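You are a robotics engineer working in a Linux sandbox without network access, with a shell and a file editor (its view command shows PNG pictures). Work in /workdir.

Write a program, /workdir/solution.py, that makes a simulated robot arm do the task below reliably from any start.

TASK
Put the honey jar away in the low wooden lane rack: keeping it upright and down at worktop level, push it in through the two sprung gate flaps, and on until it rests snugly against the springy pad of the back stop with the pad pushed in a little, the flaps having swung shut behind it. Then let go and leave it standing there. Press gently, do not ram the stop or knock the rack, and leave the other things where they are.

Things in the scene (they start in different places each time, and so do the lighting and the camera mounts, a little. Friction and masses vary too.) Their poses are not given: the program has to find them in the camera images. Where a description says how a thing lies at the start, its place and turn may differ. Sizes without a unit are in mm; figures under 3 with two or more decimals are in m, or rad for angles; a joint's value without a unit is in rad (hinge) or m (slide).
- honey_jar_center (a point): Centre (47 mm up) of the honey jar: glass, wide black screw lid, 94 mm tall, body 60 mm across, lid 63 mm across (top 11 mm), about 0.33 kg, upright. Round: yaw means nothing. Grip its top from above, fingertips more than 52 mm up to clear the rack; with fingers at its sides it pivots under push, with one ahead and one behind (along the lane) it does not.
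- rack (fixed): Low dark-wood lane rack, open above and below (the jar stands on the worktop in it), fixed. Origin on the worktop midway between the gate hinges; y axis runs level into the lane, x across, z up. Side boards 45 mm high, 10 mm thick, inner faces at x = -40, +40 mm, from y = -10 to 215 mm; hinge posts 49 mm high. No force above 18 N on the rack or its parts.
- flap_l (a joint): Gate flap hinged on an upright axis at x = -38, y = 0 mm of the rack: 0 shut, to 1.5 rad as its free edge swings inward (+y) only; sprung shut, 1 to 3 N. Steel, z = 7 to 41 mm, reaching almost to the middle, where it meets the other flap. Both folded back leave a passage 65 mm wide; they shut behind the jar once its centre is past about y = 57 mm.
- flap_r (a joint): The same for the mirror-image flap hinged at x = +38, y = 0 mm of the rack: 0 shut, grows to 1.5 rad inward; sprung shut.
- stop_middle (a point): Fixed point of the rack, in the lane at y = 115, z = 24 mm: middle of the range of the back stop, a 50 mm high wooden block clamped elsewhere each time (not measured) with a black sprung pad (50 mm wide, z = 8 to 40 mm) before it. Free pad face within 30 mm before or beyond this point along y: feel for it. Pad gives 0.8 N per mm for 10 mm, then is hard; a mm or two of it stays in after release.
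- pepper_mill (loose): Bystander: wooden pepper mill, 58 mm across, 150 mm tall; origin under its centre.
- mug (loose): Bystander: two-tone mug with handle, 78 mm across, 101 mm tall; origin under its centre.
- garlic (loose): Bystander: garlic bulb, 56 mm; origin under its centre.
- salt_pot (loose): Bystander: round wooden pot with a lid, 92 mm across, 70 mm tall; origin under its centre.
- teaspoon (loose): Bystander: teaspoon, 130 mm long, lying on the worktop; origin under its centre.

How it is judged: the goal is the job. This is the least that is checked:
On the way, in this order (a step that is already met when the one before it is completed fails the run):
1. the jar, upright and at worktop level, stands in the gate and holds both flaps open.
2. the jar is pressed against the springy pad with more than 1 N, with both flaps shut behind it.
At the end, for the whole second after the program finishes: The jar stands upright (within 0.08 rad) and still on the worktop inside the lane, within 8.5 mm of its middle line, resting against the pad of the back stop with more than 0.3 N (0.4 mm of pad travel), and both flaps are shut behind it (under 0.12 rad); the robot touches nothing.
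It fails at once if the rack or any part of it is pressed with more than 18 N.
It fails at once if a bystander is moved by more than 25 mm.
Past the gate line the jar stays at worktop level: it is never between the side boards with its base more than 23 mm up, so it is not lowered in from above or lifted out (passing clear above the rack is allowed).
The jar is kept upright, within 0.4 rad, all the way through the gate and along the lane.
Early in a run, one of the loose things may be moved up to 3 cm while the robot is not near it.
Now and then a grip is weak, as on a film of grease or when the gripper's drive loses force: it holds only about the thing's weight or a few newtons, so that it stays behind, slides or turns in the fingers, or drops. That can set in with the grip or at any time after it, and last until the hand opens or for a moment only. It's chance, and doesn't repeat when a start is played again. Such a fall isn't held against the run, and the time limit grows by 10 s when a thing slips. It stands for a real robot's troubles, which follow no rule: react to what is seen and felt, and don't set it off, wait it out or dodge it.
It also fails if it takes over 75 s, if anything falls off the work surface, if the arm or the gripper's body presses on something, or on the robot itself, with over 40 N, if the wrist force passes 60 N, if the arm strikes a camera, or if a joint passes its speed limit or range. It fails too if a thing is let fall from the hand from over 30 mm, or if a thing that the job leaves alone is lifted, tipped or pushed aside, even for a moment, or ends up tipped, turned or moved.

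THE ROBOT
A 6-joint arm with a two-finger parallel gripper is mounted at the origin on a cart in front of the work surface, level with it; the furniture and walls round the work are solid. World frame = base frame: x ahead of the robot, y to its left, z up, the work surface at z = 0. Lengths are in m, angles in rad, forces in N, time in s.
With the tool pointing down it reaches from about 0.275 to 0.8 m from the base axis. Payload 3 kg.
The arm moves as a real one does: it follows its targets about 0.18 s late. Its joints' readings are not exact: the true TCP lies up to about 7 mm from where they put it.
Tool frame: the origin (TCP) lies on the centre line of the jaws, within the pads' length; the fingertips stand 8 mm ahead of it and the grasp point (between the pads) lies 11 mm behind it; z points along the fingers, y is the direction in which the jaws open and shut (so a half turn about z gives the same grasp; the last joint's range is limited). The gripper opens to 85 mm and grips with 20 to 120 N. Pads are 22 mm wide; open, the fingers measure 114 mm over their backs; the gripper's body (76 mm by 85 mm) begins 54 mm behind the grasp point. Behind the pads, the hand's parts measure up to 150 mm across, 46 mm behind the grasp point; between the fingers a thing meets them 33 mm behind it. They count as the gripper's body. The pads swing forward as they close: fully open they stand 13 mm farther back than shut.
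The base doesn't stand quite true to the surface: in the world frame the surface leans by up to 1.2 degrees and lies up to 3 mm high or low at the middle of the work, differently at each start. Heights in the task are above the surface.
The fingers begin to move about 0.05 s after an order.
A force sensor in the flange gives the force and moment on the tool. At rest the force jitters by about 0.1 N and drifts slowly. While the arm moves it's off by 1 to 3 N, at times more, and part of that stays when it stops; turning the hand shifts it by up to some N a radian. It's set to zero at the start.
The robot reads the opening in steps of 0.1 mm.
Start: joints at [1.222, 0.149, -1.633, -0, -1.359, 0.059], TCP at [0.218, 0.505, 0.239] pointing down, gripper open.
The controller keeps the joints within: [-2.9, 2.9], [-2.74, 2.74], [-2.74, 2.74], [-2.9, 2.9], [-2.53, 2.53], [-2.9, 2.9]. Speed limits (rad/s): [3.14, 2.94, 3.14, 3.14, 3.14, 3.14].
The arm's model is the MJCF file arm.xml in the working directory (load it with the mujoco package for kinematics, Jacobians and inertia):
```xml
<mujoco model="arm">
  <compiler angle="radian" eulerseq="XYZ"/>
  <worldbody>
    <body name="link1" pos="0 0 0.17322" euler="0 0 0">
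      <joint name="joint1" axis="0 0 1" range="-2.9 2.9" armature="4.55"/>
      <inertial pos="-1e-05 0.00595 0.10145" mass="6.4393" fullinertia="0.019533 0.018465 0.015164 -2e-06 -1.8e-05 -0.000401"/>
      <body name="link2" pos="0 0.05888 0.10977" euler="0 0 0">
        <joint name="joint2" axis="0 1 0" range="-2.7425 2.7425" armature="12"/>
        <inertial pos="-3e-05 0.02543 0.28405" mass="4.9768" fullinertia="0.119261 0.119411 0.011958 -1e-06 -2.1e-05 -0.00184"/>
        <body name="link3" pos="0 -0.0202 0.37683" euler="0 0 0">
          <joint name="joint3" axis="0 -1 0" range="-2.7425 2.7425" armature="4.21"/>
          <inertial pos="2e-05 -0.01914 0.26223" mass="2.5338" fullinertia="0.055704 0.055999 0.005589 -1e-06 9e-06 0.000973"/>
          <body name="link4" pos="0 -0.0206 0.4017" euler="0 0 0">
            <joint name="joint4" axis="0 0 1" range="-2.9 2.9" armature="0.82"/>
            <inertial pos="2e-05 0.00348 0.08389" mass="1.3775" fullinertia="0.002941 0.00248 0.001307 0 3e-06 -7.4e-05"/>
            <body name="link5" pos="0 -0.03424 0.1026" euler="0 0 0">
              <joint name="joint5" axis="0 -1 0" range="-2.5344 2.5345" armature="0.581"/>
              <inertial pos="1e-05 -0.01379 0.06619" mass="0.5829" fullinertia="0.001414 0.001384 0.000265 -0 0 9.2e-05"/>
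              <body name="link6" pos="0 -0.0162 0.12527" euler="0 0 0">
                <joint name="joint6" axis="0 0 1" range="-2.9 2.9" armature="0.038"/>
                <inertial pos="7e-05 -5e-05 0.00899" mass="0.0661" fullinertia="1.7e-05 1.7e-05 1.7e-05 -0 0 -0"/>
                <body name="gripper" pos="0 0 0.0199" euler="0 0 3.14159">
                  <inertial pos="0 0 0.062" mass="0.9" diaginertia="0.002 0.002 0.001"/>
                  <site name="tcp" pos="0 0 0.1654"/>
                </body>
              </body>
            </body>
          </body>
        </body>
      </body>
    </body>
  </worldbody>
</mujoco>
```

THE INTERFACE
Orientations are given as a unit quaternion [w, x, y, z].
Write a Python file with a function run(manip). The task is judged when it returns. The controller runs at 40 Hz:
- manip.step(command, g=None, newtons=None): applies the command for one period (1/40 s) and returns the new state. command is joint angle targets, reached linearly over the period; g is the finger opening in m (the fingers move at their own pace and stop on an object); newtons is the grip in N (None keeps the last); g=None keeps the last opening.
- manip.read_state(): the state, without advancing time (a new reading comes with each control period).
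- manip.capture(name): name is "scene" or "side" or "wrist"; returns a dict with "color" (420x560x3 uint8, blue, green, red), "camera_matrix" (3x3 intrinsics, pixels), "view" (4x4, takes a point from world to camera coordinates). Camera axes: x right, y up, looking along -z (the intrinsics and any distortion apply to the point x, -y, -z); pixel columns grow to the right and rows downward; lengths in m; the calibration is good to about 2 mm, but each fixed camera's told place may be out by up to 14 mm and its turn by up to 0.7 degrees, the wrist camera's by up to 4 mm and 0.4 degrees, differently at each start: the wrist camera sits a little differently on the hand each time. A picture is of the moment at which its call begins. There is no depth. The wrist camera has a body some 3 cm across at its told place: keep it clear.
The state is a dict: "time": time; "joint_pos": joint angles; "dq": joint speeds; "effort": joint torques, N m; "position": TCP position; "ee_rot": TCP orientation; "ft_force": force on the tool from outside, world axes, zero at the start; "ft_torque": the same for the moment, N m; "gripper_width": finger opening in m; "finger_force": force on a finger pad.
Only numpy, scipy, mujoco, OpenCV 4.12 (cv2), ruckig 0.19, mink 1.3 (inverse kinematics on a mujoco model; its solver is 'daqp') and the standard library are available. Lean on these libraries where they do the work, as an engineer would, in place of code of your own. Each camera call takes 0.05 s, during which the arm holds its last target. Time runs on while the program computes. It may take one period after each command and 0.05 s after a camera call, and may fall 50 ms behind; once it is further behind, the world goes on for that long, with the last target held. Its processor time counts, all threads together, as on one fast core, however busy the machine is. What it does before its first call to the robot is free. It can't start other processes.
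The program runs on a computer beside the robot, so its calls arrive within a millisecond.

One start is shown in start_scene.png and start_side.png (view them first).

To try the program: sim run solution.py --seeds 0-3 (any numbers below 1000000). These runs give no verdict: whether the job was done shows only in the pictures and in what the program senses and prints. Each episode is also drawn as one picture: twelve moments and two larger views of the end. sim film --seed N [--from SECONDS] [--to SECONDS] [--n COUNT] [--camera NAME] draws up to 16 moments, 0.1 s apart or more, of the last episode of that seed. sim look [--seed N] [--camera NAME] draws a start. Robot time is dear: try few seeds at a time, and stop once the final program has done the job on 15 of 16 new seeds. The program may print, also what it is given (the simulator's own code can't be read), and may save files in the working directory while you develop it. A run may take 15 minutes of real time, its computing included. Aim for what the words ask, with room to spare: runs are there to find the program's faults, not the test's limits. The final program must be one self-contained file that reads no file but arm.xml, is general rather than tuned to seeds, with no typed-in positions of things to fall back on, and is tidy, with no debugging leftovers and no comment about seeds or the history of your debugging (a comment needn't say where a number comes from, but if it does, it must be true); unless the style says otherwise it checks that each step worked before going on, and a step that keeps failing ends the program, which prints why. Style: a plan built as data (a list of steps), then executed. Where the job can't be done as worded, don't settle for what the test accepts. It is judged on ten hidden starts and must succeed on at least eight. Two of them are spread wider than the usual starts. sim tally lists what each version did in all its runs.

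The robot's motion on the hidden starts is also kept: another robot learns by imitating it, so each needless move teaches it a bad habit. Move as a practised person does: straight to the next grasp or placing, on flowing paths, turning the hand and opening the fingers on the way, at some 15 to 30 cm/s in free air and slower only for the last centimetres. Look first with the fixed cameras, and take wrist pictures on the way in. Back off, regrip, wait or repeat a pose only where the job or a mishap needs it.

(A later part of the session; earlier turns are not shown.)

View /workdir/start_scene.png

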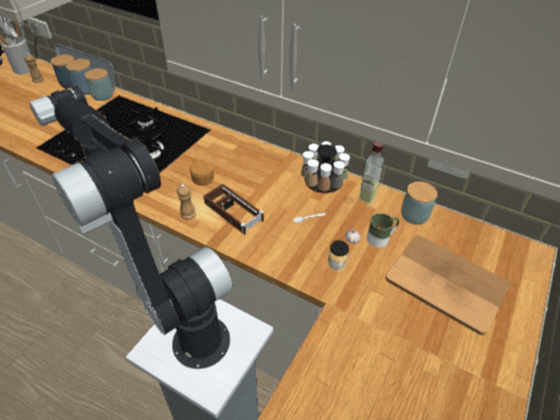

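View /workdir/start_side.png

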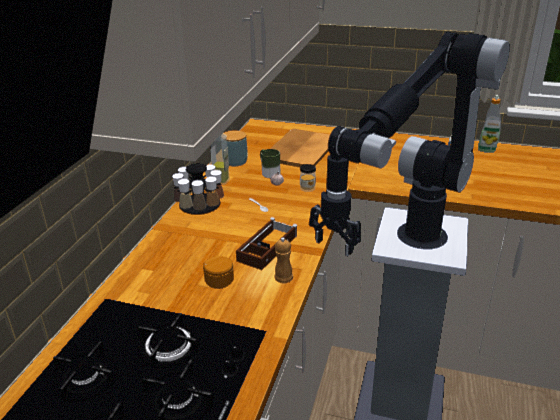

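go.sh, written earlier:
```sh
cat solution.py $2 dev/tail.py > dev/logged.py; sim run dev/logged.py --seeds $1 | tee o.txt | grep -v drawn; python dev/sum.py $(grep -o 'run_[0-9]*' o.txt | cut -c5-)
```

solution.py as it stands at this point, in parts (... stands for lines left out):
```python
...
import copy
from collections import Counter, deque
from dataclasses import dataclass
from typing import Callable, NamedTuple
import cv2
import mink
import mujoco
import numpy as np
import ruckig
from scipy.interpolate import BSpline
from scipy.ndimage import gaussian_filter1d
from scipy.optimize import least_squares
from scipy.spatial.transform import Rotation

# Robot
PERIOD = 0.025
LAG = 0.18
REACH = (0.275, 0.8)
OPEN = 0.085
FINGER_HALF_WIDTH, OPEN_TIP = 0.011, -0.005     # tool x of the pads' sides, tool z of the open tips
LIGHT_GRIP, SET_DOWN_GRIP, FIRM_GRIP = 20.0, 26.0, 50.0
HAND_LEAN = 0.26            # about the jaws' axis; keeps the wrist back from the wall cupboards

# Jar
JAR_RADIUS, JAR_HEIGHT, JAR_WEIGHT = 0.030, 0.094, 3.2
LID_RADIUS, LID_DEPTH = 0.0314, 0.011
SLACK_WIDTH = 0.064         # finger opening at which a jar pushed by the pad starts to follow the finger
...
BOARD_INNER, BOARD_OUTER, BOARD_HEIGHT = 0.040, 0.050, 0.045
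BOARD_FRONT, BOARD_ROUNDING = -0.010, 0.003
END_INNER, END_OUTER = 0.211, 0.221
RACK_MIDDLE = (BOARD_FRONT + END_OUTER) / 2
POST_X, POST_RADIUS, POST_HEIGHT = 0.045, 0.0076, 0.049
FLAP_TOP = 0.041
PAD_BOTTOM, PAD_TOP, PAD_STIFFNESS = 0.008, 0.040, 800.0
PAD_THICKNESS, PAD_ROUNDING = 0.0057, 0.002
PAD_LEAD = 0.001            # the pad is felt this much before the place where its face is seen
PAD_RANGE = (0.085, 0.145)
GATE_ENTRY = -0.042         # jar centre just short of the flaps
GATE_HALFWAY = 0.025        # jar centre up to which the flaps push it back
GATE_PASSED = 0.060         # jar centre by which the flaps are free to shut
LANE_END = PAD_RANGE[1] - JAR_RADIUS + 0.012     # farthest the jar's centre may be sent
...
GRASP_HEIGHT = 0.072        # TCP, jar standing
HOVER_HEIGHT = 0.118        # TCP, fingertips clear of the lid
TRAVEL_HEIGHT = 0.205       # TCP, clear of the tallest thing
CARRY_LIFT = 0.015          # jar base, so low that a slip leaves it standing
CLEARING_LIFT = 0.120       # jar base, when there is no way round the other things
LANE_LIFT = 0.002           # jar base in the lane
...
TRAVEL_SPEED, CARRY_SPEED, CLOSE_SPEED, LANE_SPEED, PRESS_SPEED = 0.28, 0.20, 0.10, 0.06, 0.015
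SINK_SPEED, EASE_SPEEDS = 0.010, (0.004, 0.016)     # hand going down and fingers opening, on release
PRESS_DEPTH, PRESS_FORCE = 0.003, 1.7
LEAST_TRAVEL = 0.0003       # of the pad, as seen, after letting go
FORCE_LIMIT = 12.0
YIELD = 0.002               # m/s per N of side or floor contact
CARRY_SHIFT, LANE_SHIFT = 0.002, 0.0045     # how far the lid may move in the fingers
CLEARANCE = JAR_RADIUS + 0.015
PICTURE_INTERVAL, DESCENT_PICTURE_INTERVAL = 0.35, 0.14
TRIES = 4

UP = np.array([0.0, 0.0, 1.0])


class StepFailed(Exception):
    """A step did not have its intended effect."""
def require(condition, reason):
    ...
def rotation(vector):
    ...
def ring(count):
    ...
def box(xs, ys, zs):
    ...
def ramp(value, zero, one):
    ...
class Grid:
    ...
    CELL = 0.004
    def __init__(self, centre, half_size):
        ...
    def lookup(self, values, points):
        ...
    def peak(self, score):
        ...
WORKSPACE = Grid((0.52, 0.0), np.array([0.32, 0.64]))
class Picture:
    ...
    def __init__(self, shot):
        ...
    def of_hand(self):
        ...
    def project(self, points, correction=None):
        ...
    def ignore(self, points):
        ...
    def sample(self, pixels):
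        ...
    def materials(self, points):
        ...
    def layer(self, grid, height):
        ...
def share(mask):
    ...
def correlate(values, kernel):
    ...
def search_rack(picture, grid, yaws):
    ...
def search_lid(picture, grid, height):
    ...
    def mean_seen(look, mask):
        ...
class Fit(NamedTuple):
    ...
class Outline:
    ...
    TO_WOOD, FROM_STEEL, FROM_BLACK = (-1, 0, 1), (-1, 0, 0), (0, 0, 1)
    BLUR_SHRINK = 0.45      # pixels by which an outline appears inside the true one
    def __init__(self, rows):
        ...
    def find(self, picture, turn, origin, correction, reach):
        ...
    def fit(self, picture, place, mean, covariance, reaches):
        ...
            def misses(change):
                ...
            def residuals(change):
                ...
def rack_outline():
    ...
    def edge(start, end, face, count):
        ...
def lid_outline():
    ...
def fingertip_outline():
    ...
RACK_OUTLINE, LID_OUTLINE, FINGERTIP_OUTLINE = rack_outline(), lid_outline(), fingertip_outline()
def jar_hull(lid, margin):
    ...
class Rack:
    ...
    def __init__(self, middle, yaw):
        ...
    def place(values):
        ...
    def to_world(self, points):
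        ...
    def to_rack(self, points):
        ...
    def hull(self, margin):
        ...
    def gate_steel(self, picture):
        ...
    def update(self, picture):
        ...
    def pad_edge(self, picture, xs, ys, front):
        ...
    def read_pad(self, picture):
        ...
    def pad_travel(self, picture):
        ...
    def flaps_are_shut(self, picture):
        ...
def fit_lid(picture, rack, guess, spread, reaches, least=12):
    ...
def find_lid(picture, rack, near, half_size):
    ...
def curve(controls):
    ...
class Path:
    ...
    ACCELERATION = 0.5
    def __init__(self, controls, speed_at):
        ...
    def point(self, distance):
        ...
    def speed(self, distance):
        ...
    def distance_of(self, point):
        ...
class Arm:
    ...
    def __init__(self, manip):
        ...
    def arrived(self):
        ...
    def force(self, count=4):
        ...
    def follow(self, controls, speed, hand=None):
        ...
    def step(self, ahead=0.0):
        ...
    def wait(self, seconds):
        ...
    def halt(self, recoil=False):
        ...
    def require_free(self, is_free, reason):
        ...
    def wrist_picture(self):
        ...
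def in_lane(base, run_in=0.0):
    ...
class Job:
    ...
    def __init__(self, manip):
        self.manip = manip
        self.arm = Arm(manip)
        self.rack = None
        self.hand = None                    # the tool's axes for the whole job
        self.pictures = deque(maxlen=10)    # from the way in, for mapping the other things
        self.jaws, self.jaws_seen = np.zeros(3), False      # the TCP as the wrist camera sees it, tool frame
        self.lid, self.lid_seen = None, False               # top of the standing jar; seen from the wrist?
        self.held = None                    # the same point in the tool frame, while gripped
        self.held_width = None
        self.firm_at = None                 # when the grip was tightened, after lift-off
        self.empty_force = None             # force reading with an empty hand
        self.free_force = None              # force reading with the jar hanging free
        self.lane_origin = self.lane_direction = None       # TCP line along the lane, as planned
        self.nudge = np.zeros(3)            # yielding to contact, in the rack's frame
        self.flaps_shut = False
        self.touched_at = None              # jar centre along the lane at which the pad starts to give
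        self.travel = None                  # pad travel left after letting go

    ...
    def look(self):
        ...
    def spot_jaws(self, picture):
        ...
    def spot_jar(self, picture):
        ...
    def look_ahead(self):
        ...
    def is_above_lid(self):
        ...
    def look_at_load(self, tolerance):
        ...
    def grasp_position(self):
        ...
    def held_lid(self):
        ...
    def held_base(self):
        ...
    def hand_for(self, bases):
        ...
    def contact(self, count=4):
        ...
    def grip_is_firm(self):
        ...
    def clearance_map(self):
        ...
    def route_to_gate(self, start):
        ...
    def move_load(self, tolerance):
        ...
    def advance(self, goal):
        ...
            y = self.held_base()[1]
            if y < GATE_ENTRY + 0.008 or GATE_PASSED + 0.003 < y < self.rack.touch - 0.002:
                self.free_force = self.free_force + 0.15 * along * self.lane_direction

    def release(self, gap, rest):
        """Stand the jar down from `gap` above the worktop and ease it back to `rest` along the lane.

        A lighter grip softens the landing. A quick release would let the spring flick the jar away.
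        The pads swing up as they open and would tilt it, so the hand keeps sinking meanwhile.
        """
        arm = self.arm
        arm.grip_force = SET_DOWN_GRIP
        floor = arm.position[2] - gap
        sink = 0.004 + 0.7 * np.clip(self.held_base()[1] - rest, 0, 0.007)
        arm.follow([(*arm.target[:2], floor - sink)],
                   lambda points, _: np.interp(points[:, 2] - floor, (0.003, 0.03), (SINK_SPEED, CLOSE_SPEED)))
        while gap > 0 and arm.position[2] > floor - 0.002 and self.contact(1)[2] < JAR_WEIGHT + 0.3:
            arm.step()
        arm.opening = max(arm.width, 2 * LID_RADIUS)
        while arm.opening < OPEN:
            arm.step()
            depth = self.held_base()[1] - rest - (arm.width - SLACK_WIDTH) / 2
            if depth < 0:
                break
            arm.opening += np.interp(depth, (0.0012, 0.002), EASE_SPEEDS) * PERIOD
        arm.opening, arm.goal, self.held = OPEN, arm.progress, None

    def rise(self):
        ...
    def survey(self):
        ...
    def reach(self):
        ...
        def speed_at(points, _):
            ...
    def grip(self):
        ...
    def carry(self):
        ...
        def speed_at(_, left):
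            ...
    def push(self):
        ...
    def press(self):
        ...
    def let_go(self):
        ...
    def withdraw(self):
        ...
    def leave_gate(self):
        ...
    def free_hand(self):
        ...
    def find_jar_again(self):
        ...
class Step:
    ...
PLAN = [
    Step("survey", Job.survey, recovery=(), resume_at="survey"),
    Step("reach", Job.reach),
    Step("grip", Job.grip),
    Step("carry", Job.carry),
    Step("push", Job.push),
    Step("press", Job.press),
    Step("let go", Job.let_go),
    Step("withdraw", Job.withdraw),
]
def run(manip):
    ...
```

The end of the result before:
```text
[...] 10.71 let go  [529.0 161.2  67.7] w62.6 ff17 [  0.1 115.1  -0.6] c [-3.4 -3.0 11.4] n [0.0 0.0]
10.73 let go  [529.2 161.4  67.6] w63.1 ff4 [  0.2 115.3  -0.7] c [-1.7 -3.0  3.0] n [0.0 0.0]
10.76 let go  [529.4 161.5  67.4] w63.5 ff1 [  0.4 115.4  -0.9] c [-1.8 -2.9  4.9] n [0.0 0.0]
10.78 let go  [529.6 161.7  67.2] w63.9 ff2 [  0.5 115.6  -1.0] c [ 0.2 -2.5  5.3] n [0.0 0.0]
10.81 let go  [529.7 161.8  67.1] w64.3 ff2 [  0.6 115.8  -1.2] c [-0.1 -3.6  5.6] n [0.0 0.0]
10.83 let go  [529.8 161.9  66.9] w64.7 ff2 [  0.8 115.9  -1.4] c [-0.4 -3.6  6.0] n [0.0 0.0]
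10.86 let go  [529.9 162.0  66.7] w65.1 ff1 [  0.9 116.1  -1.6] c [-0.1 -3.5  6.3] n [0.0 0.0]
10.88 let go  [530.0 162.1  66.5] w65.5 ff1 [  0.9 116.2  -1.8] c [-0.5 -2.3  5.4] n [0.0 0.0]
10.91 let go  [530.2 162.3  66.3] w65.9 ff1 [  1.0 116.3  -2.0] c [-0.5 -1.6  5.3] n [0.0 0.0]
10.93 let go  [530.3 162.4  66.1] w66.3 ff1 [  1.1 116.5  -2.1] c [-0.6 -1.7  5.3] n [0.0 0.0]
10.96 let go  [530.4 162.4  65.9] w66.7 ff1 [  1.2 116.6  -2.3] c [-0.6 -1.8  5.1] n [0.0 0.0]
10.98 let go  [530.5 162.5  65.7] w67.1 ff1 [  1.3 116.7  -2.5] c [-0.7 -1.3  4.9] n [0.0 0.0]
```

```bash
cd /workdir && python - <<'E'
s=open('solution.py').read()
def rep(a,b):
    global s
    assert s.count(a)==1,(s.count(a),a)
    s=s.replace(a,b)
rep("0.35, 0.14\n","0.35, 0.12\n")
rep("LIGHT_GRIP, SET_DOWN_GRIP, FIRM_GRIP = 20.0, 26.0, 50.0","LIGHT_GRIP, FIRM_GRIP = 20.0, 50.0")
rep("        arm.grip_force = SET_DOWN_GRIP\n","")
rep("""self.contact(1)[2] < JAR_WEIGHT + 0.3:
""","""self.contact(1)[2] < JAR_WEIGHT + 0.3:
            if arm.position[2] < floor + 0.005:
                arm.opening = self.held_width - 0.0002
""")
rep("        self.held_width = None\n","        self.held_width = None              # finger opening at the light grip\n")
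open('solution.py','w').write(s)
E
sh dev/go.sh 103;  python dev/show.py 60497 9.85 10.95 2 | cut -c1-150
```

```text
seed 103: ran (13.85 s, 0.05 s of it while the program computed)
  peaks (forces smoothed over 0.04 s; joint_speed as a share of its limit): {'wrist_N': 29.82, 'joint_speed': 0.33}
  printed:
    The jar is put away, 0.2 mm off the middle line, with the pad in by 0.64 mm.
    data/run_60497.pkl survey@0.00 reach@0.10 grip@4.50 carry@4.95 push@6.75 press@9.38 let go@9.85 withdraw@11.62
1 run
60497 gate |x|max 0.4 z 1.1..4.1 Fside 1.4 Falong 4.7 Fup 1.6 | press 2.5 touchdown -0.6 minTCP 67 pad 136 lean [-0. -3.  1.  3. -4.  2.]
9.85 press   [448.1  -6.4  69.4] w61.6 ff56 [  0.3 108.3   2.1] c [-0.1 -2.6 -0.8] n [0.0 0.0]
9.90 let go  [448.1  -6.3  69.4] w61.6 ff56 [  0.3 108.3   2.1] c [-0.3 -2.9 -1.1] n [0.0 0.0]
9.95 let go  [448.1  -6.3  69.4] w62.5 ff22 [  0.3 108.3   2.1] c [ 0.2 -2.8 -0.7] n [0.0 0.0]
10.00 let go  [448.1  -6.3  69.4] w62.5 ff22 [  0.3 108.3   2.0] c [-0.2 -2.8 -1.1] n [0.0 0.0]
10.05 let go  [448.1  -6.3  69.4] w62.5 ff22 [  0.3 108.3   2.1] c [-0.3 -2.6 -1.2] n [0.0 0.0]
10.10 let go  [448.1  -6.3  69.4] w62.5 ff22 [  0.3 108.3   2.1] c [-0.0 -2.8 -1.0] n [0.0 0.0]
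10.15 let go  [448.1  -6.3  69.4] w62.5 ff22 [  0.3 108.3   2.1] c [-0.0 -2.8 -1.0] n [0.0 0.0]
10.20 let go  [448.0  -6.3  69.4] w62.5 ff22 [  0.3 108.3   2.0] c [ 0.1 -2.7 -0.9] n [0.0 0.0]
10.25 let go  [448.2  -6.4  69.2] w62.5 ff22 [  0.2 108.3   1.9] c [-0.2 -2.8  1.5] n [0.0 0.0]
10.30 let go  [448.6  -6.4  69.2] w62.5 ff22 [  0.6 108.3   1.8] c [-0.5 -3.0  1.9] n [0.0 0.0]
10.35 let go  [448.9  -6.4  69.1] w62.5 ff22 [  0.9 108.2   1.7] c [-0.6 -2.7  1.9] n [0.0 0.0]
10.40 let go  [448.9  -6.4  68.5] w62.5 ff22 [  1.0 108.2   1.5] c [-0.4 -1.8  2.5] n [0.0 0.0]
10.45 let go  [448.8  -6.4  67.7] w62.5 ff22 [  0.9 108.2   0.8] c [-0.5 -2.6  2.0] n [0.0 0.0]
10.50 let go  [448.7  -6.5  66.8] w62.5 ff23 [  0.8 108.2  -0.2] c [-0.1 -2.4  2.1] n [0.0 0.0]
10.55 let go  [449.1  -6.5  66.6] w62.5 ff24 [  1.0 108.1  -0.8] c [-8.9 -1.1 36.0] n [0.0 0.0]
10.60 let go  [449.2  -6.5  66.1] w63.1 ff3 [  1.2 108.1  -1.0] c [-6.3 -1.7 28.4] n [0.0 0.0]
10.65 let go  [449.2  -6.5  65.5] w63.9 ff1 [  1.3 108.1  -1.6] c [-0.6 -1.2  4.8] n [0.0 0.0]
10.70 let go  [449.2  -6.5  64.8] w64.7 ff0 [  1.3 108.1  -2.2] c [-0.4 -1.0  4.7] n [0.0 0.0]
10.75 let go  [448.8  -6.5  63.8] w65.5 ff0 [  1.1 108.1  -3.1] c [ 0.0 -0.8  4.2] n [0.0 0.0]
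10.80 let go  [448.4  -6.6  62.8] w66.3 ff0 [  0.7 108.1  -4.1] c [-0.1 -0.5  4.3] n [0.0 0.0]
10.85 let go  [448.0  -6.6  62.0] w67.1 ff0 [  0.3 108.1  -5.0] c [-0.6 -0.5  3.7] n [0.0 0.0]
10.90 let go  [447.7  -6.6  61.6] w67.7 ff0 [ -0.0 108.1  -5.6] c [ 0.1 -0.2  3.8] n [0.0 0.0]
10.95 let go  [447.7  -6.6  61.3] w68.1 ff0 [ -0.1 108.2  -5.9] c [-0.0  0.0  3.6] n [0.0 0.0]
```

```bash
cd /workdir && python - <<'E'
s=open('solution.py').read()
def rep(a,b):
    global s
    assert s.count(a)==1,(s.count(a),a)
    s=s.replace(a,b)
rep("while gap > 0 and arm.position[2] > floor - 0.002 and self.contact(1)[2] < JAR_WEIGHT + 0.3:",
    "while arm.position[2] > floor + FINGER_DELAY * SINK_SPEED and self.contact(1)[2] < JAR_WEIGHT + 0.3:")
rep("LAG = 0.18\n","LAG, FINGER_DELAY = 0.18, 0.05\n")
rep("""        A lighter grip softens the landing. A quick release would let the spring flick the jar away.
        The pads swing up as they open and would tilt it, so the hand keeps sinking meanwhile.
""","""        The grip slackens as the jar lands. A quick release would let the spring flick it away.
        The pads swing up as they open and would tilt it, so the hand keeps sinking meanwhile.
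""")
open('solution.py','w').write(s)
E
sh dev/go.sh 103;  python dev/show.py 60497 10.3 10.95 1 | cut -c1-150
```

```text
seed 103: ran (13.82 s, 0.09 s of it while the program computed)
  peaks (forces smoothed over 0.04 s; joint_speed as a share of its limit): {'wrist_N': 11.53, 'joint_speed': 0.33}
  printed:
    The jar is put away, 0.3 mm off the middle line, with the pad in by 0.69 mm.
    data/run_60497.pkl survey@0.00 reach@0.14 grip@4.54 carry@4.99 push@6.77 press@9.39 let go@9.87 withdraw@11.59
1 run
60497 gate |x|max 0.3 z 1.1..4.3 Fside 1.5 Falong 4.8 Fup 1.7 | press 2.7 touchdown -0.6 minTCP 67 pad 136 lean [-1. -3.  1.  3. -4.  2.]
10.32 let go  [449.0  -6.4  69.4] w62.5 ff22 [  1.0 108.2   1.9] c [-1.0 -2.6  2.2] n [0.0 0.0]
10.34 let go  [449.1  -6.4  69.3] w62.5 ff22 [  1.1 108.1   1.8] c [-1.0 -2.6  2.3] n [0.0 0.0]
10.37 let go  [449.2  -6.4  69.3] w62.5 ff22 [  1.2 108.1   1.8] c [-1.1 -2.3  2.1] n [0.0 0.0]
10.39 let go  [449.2  -6.4  69.1] w62.5 ff22 [  1.2 108.1   1.7] c [-1.0 -2.3  2.7] n [0.0 0.0]
10.42 let go  [449.2  -6.4  68.8] w62.5 ff22 [  1.2 108.1   1.5] c [-0.9 -2.4  2.0] n [0.0 0.0]
10.44 let go  [449.2  -6.4  68.4] w62.5 ff22 [  1.3 108.1   1.2] c [-1.1 -2.7  2.1] n [0.0 0.0]
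10.47 let go  [449.1  -6.4  68.0] w62.5 ff22 [  1.2 108.1   0.8] c [-1.3 -2.7  2.1] n [0.0 0.0]
10.49 let go  [449.0  -6.5  67.5] w62.5 ff22 [  1.2 108.1   0.4] c [-0.8 -2.6  2.2] n [0.0 0.0]
10.52 let go  [448.9  -6.5  67.0] w62.5 ff22 [  1.1 108.1  -0.1] c [ 0.0 -2.7  2.2] n [0.0 0.0]
10.54 let go  [449.0  -6.5  66.7] w62.7 ff13 [  1.0 108.1  -0.6] c [-3.1 -2.4  8.0] n [0.0 0.0]
10.57 let go  [449.0  -6.5  66.3] w63.1 ff3 [  1.1 108.1  -0.8] c [-5.7 -2.1 22.2] n [0.0 0.0]
10.59 let go  [449.1  -6.5  66.0] w63.5 ff1 [  1.0 108.0  -1.2] c [-0.0 -2.4  9.2] n [0.0 0.0]
10.62 let go  [449.2  -6.5  65.7] w63.9 ff1 [  1.1 108.1  -1.5] c [-0.4 -1.3  4.9] n [0.0 0.0]
10.64 let go  [449.2  -6.5  65.4] w64.3 ff1 [  1.2 108.0  -1.8] c [-0.5 -1.3  4.7] n [0.0 0.0]
10.67 let go  [449.2  -6.5  65.1] w64.7 ff1 [  1.2 108.0  -2.1] c [-0.2 -1.4  5.1] n [0.0 0.0]
10.69 let go  [449.2  -6.5  64.8] w65.1 ff0 [  1.2 108.0  -2.4] c [-0.7 -1.1  4.5] n [0.0 0.0]
10.72 let go  [449.0  -6.5  64.4] w65.5 ff0 [  1.2 108.0  -2.8] c [-0.1 -0.8  4.6] n [0.0 0.0]
10.74 let go  [448.8  -6.5  63.9] w65.9 ff0 [  1.0 108.0  -3.2] c [-0.0 -1.0  4.3] n [0.0 0.0]
10.77 let go  [448.5  -6.5  63.4] w66.3 ff0 [  0.8 108.1  -3.7] c [-0.1 -0.5  4.6] n [0.0 0.0]
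10.79 let go  [448.3  -6.6  62.9] w66.7 ff0 [  0.6 108.1  -4.1] c [-0.1 -0.7  4.1] n [0.0 0.0]
10.82 let go  [448.1  -6.6  62.5] w67.1 ff0 [  0.4 108.1  -4.6] c [-0.7 -0.5  3.9] n [0.0 0.0]
10.84 let go  [448.0  -6.6  62.1] w67.5 ff0 [  0.2 108.1  -5.0] c [-0.4 -0.5  3.6] n [0.0 0.0]
10.87 let go  [447.9  -6.6  61.8] w67.9 ff0 [  0.1 108.1  -5.4] c [-0.5 -0.4  3.6] n [0.0 0.0]
10.89 let go  [447.8  -6.6  61.6] w68.0 ff0 [ -0.0 108.1  -5.7] c [-0.2 -0.2  3.9] n [0.0 0.0]
10.92 let go  [447.7  -6.6  61.4] w68.3 ff0 [ -0.1 108.1  -5.9] c [ 0.0 -0.2  3.8] n [0.0 0.0]
10.94 let go  [447.7  -6.6  61.3] w68.3 ff0 [ -0.2 108.1  -6.1] c [-0.1 -0.5  3.7] n [0.0 0.0]
```

```bash
cd /workdir && python -m pyflakes solution.py; awk 'length>120{print FILENAME": "FNR}' solution.py; sim run solution.py --seeds 104-107
```

```text
seed 104: ran (12.81 s, 0.11 s of it while the program computed)
  peaks (forces smoothed over 0.04 s; joint_speed as a share of its limit): {'wrist_N': 12.1, 'joint_speed': 0.39}
  printed:
    The jar is put away, 0.2 mm off the middle line, with the pad in by 1.48 mm.
seed 105: ran (12.12 s, 0.05 s of it while the program computed)
  peaks (forces smoothed over 0.04 s; joint_speed as a share of its limit): {'wrist_N': 11.42, 'joint_speed': 0.36}
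  printed:
    The jar is put away, 0.4 mm off the middle line, with the pad in by 0.79 mm.
seed 106: ran (13.82 s, 0.12 s of it while the program computed)
  peaks (forces smoothed over 0.04 s; joint_speed as a share of its limit): {'wrist_N': 12.26, 'joint_speed': 0.32}
  printed:
    The jar is put away, 0.4 mm off the middle line, with the pad in by 0.79 mm.
seed 107: ran (13.27 s)
  peaks (forces smoothed over 0.04 s; joint_speed as a share of its limit): {'wrist_N': 12.27, 'joint_speed': 0.3}
  printed:
    The jar is put away, 0.2 mm off the middle line, with the pad in by 0.64 mm.
seed 104 drawn, picture: /workdir/pics/film_45_104.png
seed 105 drawn, picture: /workdir/pics/film_45_105.png
seed 106 drawn, picture: /workdir/pics/film_45_106.png
seed 107 drawn, picture: /workdir/pics/film_45_107.png
4 run
```

```bash
cd /workdir && cat > dev/ends.py <<'E'
import sys,cv2,numpy as np
ims=[cv2.imread(f)[675:] for f in sys.argv[1:]]
for im,f in zip(ims,sys.argv[1:]): cv2.putText(im,f[-7:-4],(500,30),0,1,(255,255,255),2)
ims=[cv2.resize(i,None,fx=.8,fy=.8,interpolation=cv2.INTER_AREA) for i in ims]
if len(ims)%2: ims.append(ims[0]*0)
cv2.imwrite("pics/ends.png",np.vstack([np.hstack(ims[i:i+2]) for i in range(0,len(ims),2)]))
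E
python dev/ends.py pics/film_45_10[4-7].png; sim run solution.py --seeds 108-111
```

View /workdir/pics/ends.png

```text
seed 108: ran (13.72 s, 0.09 s of it while the program computed)
  peaks (forces smoothed over 0.04 s; joint_speed as a share of its limit): {'wrist_N': 13.3, 'joint_speed': 0.35}
  printed:
    The jar is put away, 0.3 mm off the middle line, with the pad in by 0.88 mm.
seed 109: ran (14.47 s)
  peaks (forces smoothed over 0.04 s; joint_speed as a share of its limit): {'wrist_N': 13.34, 'joint_speed': 0.3}
  printed:
    The jar is put away, 0.1 mm off the middle line, with the pad in by 1.04 mm.
seed 110: ran (14.5 s)
  peaks (forces smoothed over 0.04 s; joint_speed as a share of its limit): {'wrist_N': 10.89, 'joint_speed': 0.28}
  printed:
    The jar is put away, 0.4 mm off the middle line, with the pad in by 0.68 mm.
seed 111: ran (13.56 s, 0.11 s of it while the program computed)
  peaks (forces smoothed over 0.04 s; joint_speed as a share of its limit): {'wrist_N': 13.29, 'joint_speed': 0.33}
  printed:
    The jar is put away, 0.2 mm off the middle line, with the pad in by 0.98 mm.
seed 108 drawn, picture: /workdir/pics/film_49_108.png
seed 109 drawn, picture: /workdir/pics/film_49_109.png
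seed 110 drawn, picture: /workdir/pics/film_49_110.png
seed 111 drawn, picture: /workdir/pics/film_49_111.png
4 run
```

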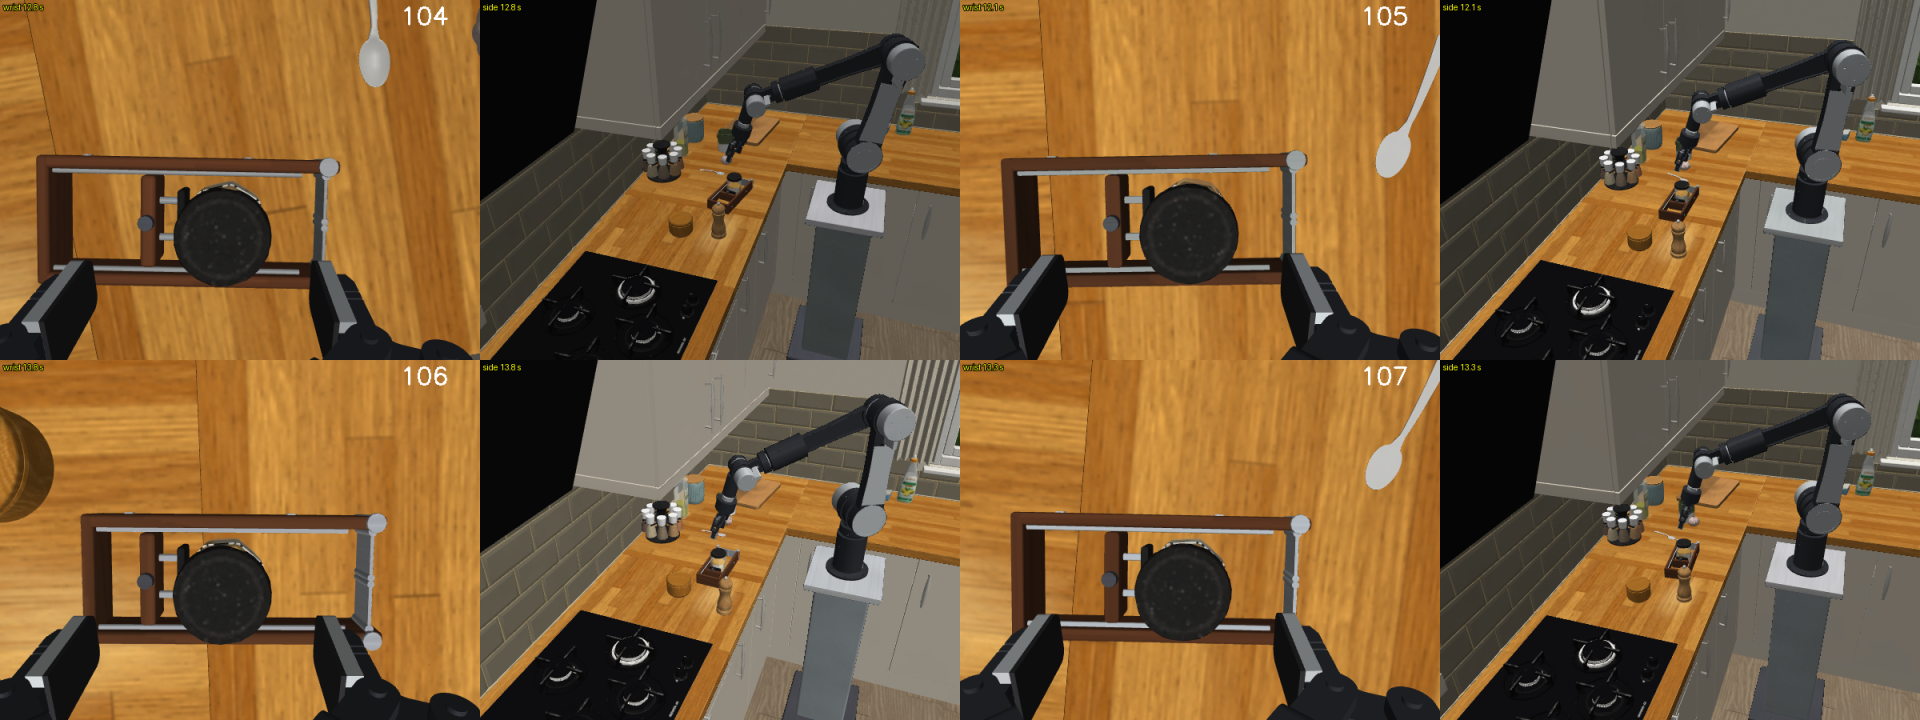

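```bash
cd /workdir && sim run solution.py --seeds 112-115
```

```text
seed 112: ran (13.73 s, 0.06 s of it while the program computed)
  peaks (forces smoothed over 0.04 s; joint_speed as a share of its limit): {'wrist_N': 12.1, 'joint_speed': 0.39}
  printed:
    The jar is put away, 0.6 mm off the middle line, with the pad in by 0.93 mm.
seed 113: ran (13.22 s)
  peaks (forces smoothed over 0.04 s; joint_speed as a share of its limit): {'wrist_N': 12.16, 'joint_speed': 0.31}
  printed:
    The jar is put away, 0.1 mm off the middle line, with the pad in by 0.63 mm.
seed 114: ran (13.77 s, 0.07 s of it while the program computed)
  peaks (forces smoothed over 0.04 s; joint_speed as a share of its limit): {'wrist_N': 17.3, 'joint_speed': 0.31}
  printed:
    The jar is put away, 0.3 mm off the middle line, with the pad in by 0.93 mm.
seed 115: ran (13.14 s, 0.07 s of it while the program computed)
  peaks (forces smoothed over 0.04 s; joint_speed as a share of its limit): {'wrist_N': 12.2, 'joint_speed': 0.3}
  printed:
    The jar is put away, 0.6 mm off the middle line, with the pad in by 0.69 mm.
seed 112 drawn, picture: /workdir/pics/film_53_112.png
seed 113 drawn, picture: /workdir/pics/film_53_113.png
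seed 114 drawn, picture: /workdir/pics/film_53_114.png
seed 115 drawn, picture: /workdir/pics/film_53_115.png
4 run
```

```bash
cd /workdir && sim run solution.py --seeds 116-119; python dev/ends.py pics/film_49_1*.png pics/film_53_1*.png pics/film_*_11[6-9].png; sim tally | tail -8
```

View /workdir/pics/ends.png

```text
seed 116: ran (13.39 s, 0.09 s of it while the program computed)
  peaks (forces smoothed over 0.04 s; joint_speed as a share of its limit): {'wrist_N': 23.36, 'joint_speed': 0.31}
  printed:
    The jar is put away, 0.6 mm off the middle line, with the pad in by 1.12 mm.
seed 117: ran (14.4 s, 0.05 s of it while the program computed)
  peaks (forces smoothed over 0.04 s; joint_speed as a share of its limit): {'wrist_N': 12.08, 'joint_speed': 0.29}
  printed:
    The jar is put away, 0.2 mm off the middle line, with the pad in by 0.88 mm.
seed 118: ran (13.14 s, 0.07 s of it while the program computed)
  peaks (forces smoothed over 0.04 s; joint_speed as a share of its limit): {'wrist_N': 11.71, 'joint_speed': 0.36}
  printed:
    The jar is put away, 0.3 mm off the middle line, with the pad in by 0.53 mm.
seed 119: ran (13.7 s, 0.05 s of it while the program computed)
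  peaks (forces smoothed over 0.04 s; joint_speed as a share of its limit): {'wrist_N': 11.46, 'joint_speed': 0.35}
  printed:
    The jar is put away, 0.1 mm off the middle line, with the pad in by 0.89 mm.
seed 116 drawn, picture: /workdir/pics/film_57_116.png
seed 117 drawn, picture: /workdir/pics/film_57_117.png
seed 118 drawn, picture: /workdir/pics/film_57_118.png
seed 119 drawn, picture: /workdir/pics/film_57_119.png
4 run
version 17, dev/logged.py: 1 runs, on seeds 7; peak wrist force 23 N, highest fall 1 mm, largest shift of a thing to be left alone 0 mm
version 18, solution.py: 4 runs, on seeds 100-103; peak wrist force 62 N, highest fall 0 mm, largest shift of a thing to be left alone 0 mm
version 19, dev/logged.py: 1 runs, on seeds 100; peak wrist force 62 N, highest fall 0 mm, largest shift of a thing to be left alone 0 mm
version 20, dev/logged.py: 1 runs, on seeds 103; peak wrist force 34 N, highest fall 0 mm, largest shift of a thing to be left alone 0 mm
version 21, dev/logged.py: 2 runs, on seeds 100,103; peak wrist force 32 N, highest fall 0 mm, largest shift of a thing to be left alone 0 mm
version 22, dev/logged.py: 1 runs, on seeds 103; peak wrist force 30 N, highest fall 0 mm, largest shift of a thing to be left alone 0 mm
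version 23, dev/logged.py: 1 runs, on seeds 103; peak wrist force 12 N, highest fall 0 mm, largest shift of a thing to be left alone 0 mm
version 24, solution.py as it stands: 16 runs, on seeds 104-119; peak wrist force 23 N, highest fall 0 mm, largest shift of a thing to be left alone 0 mm
```

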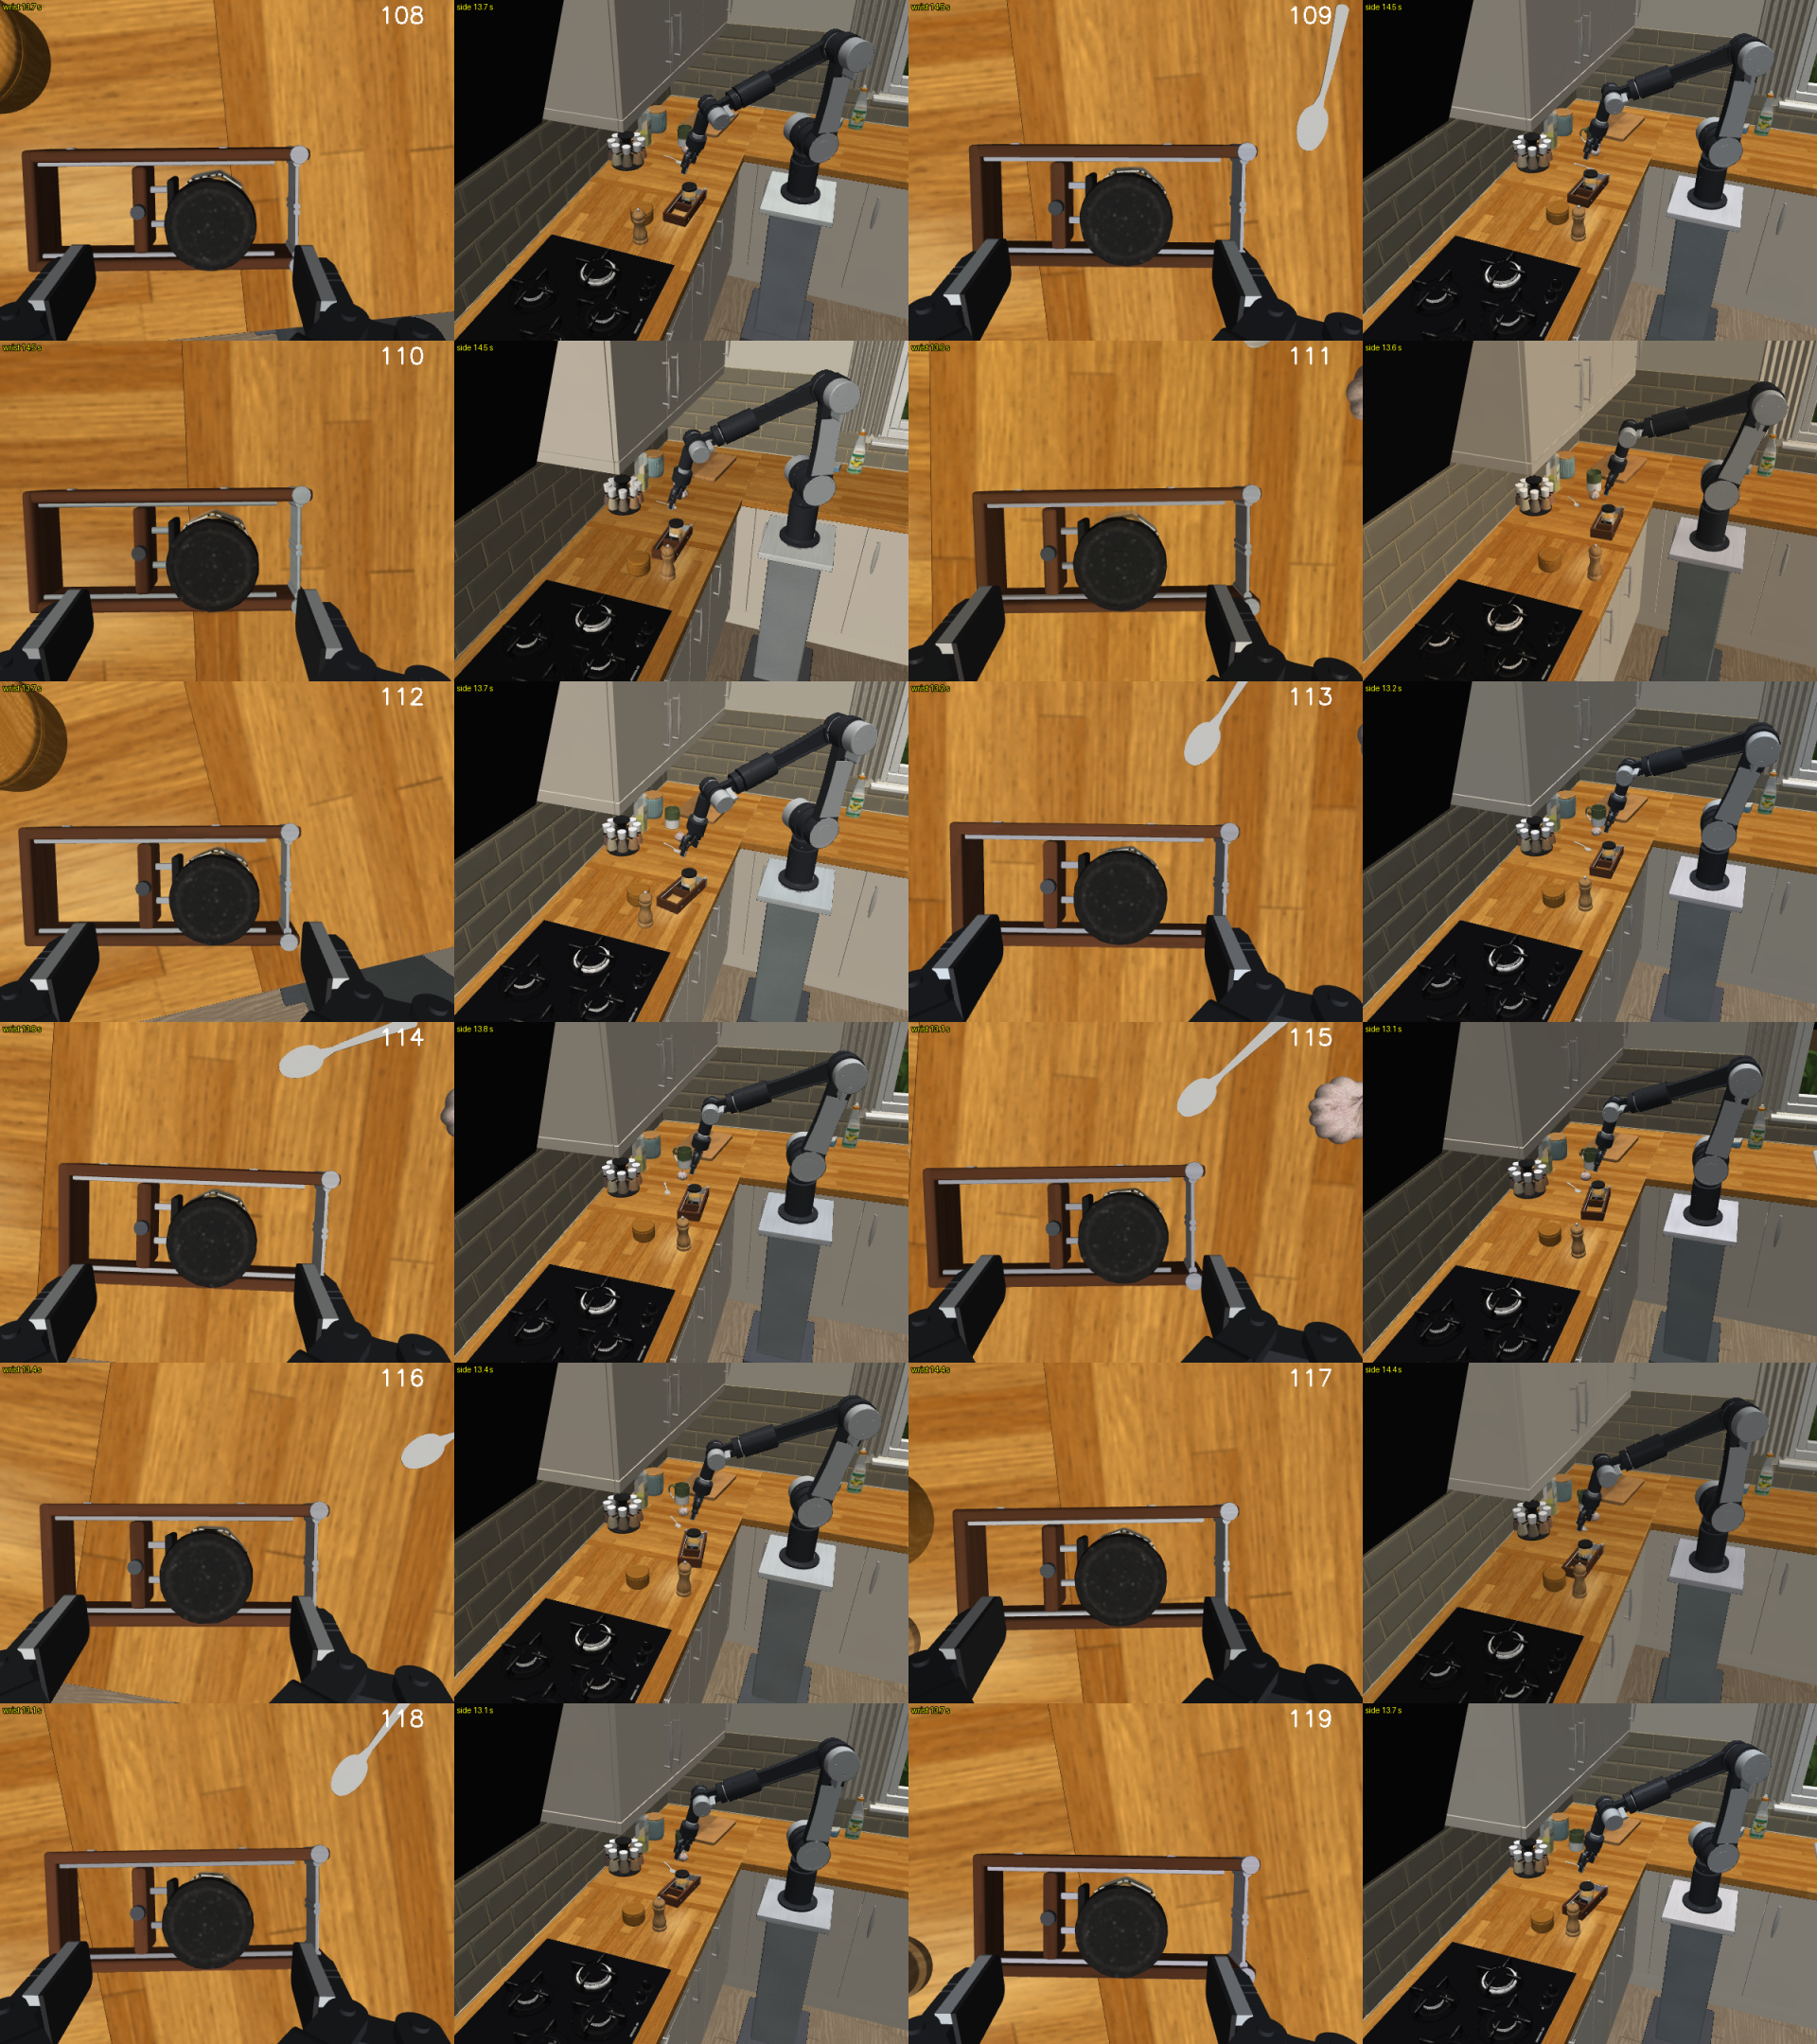

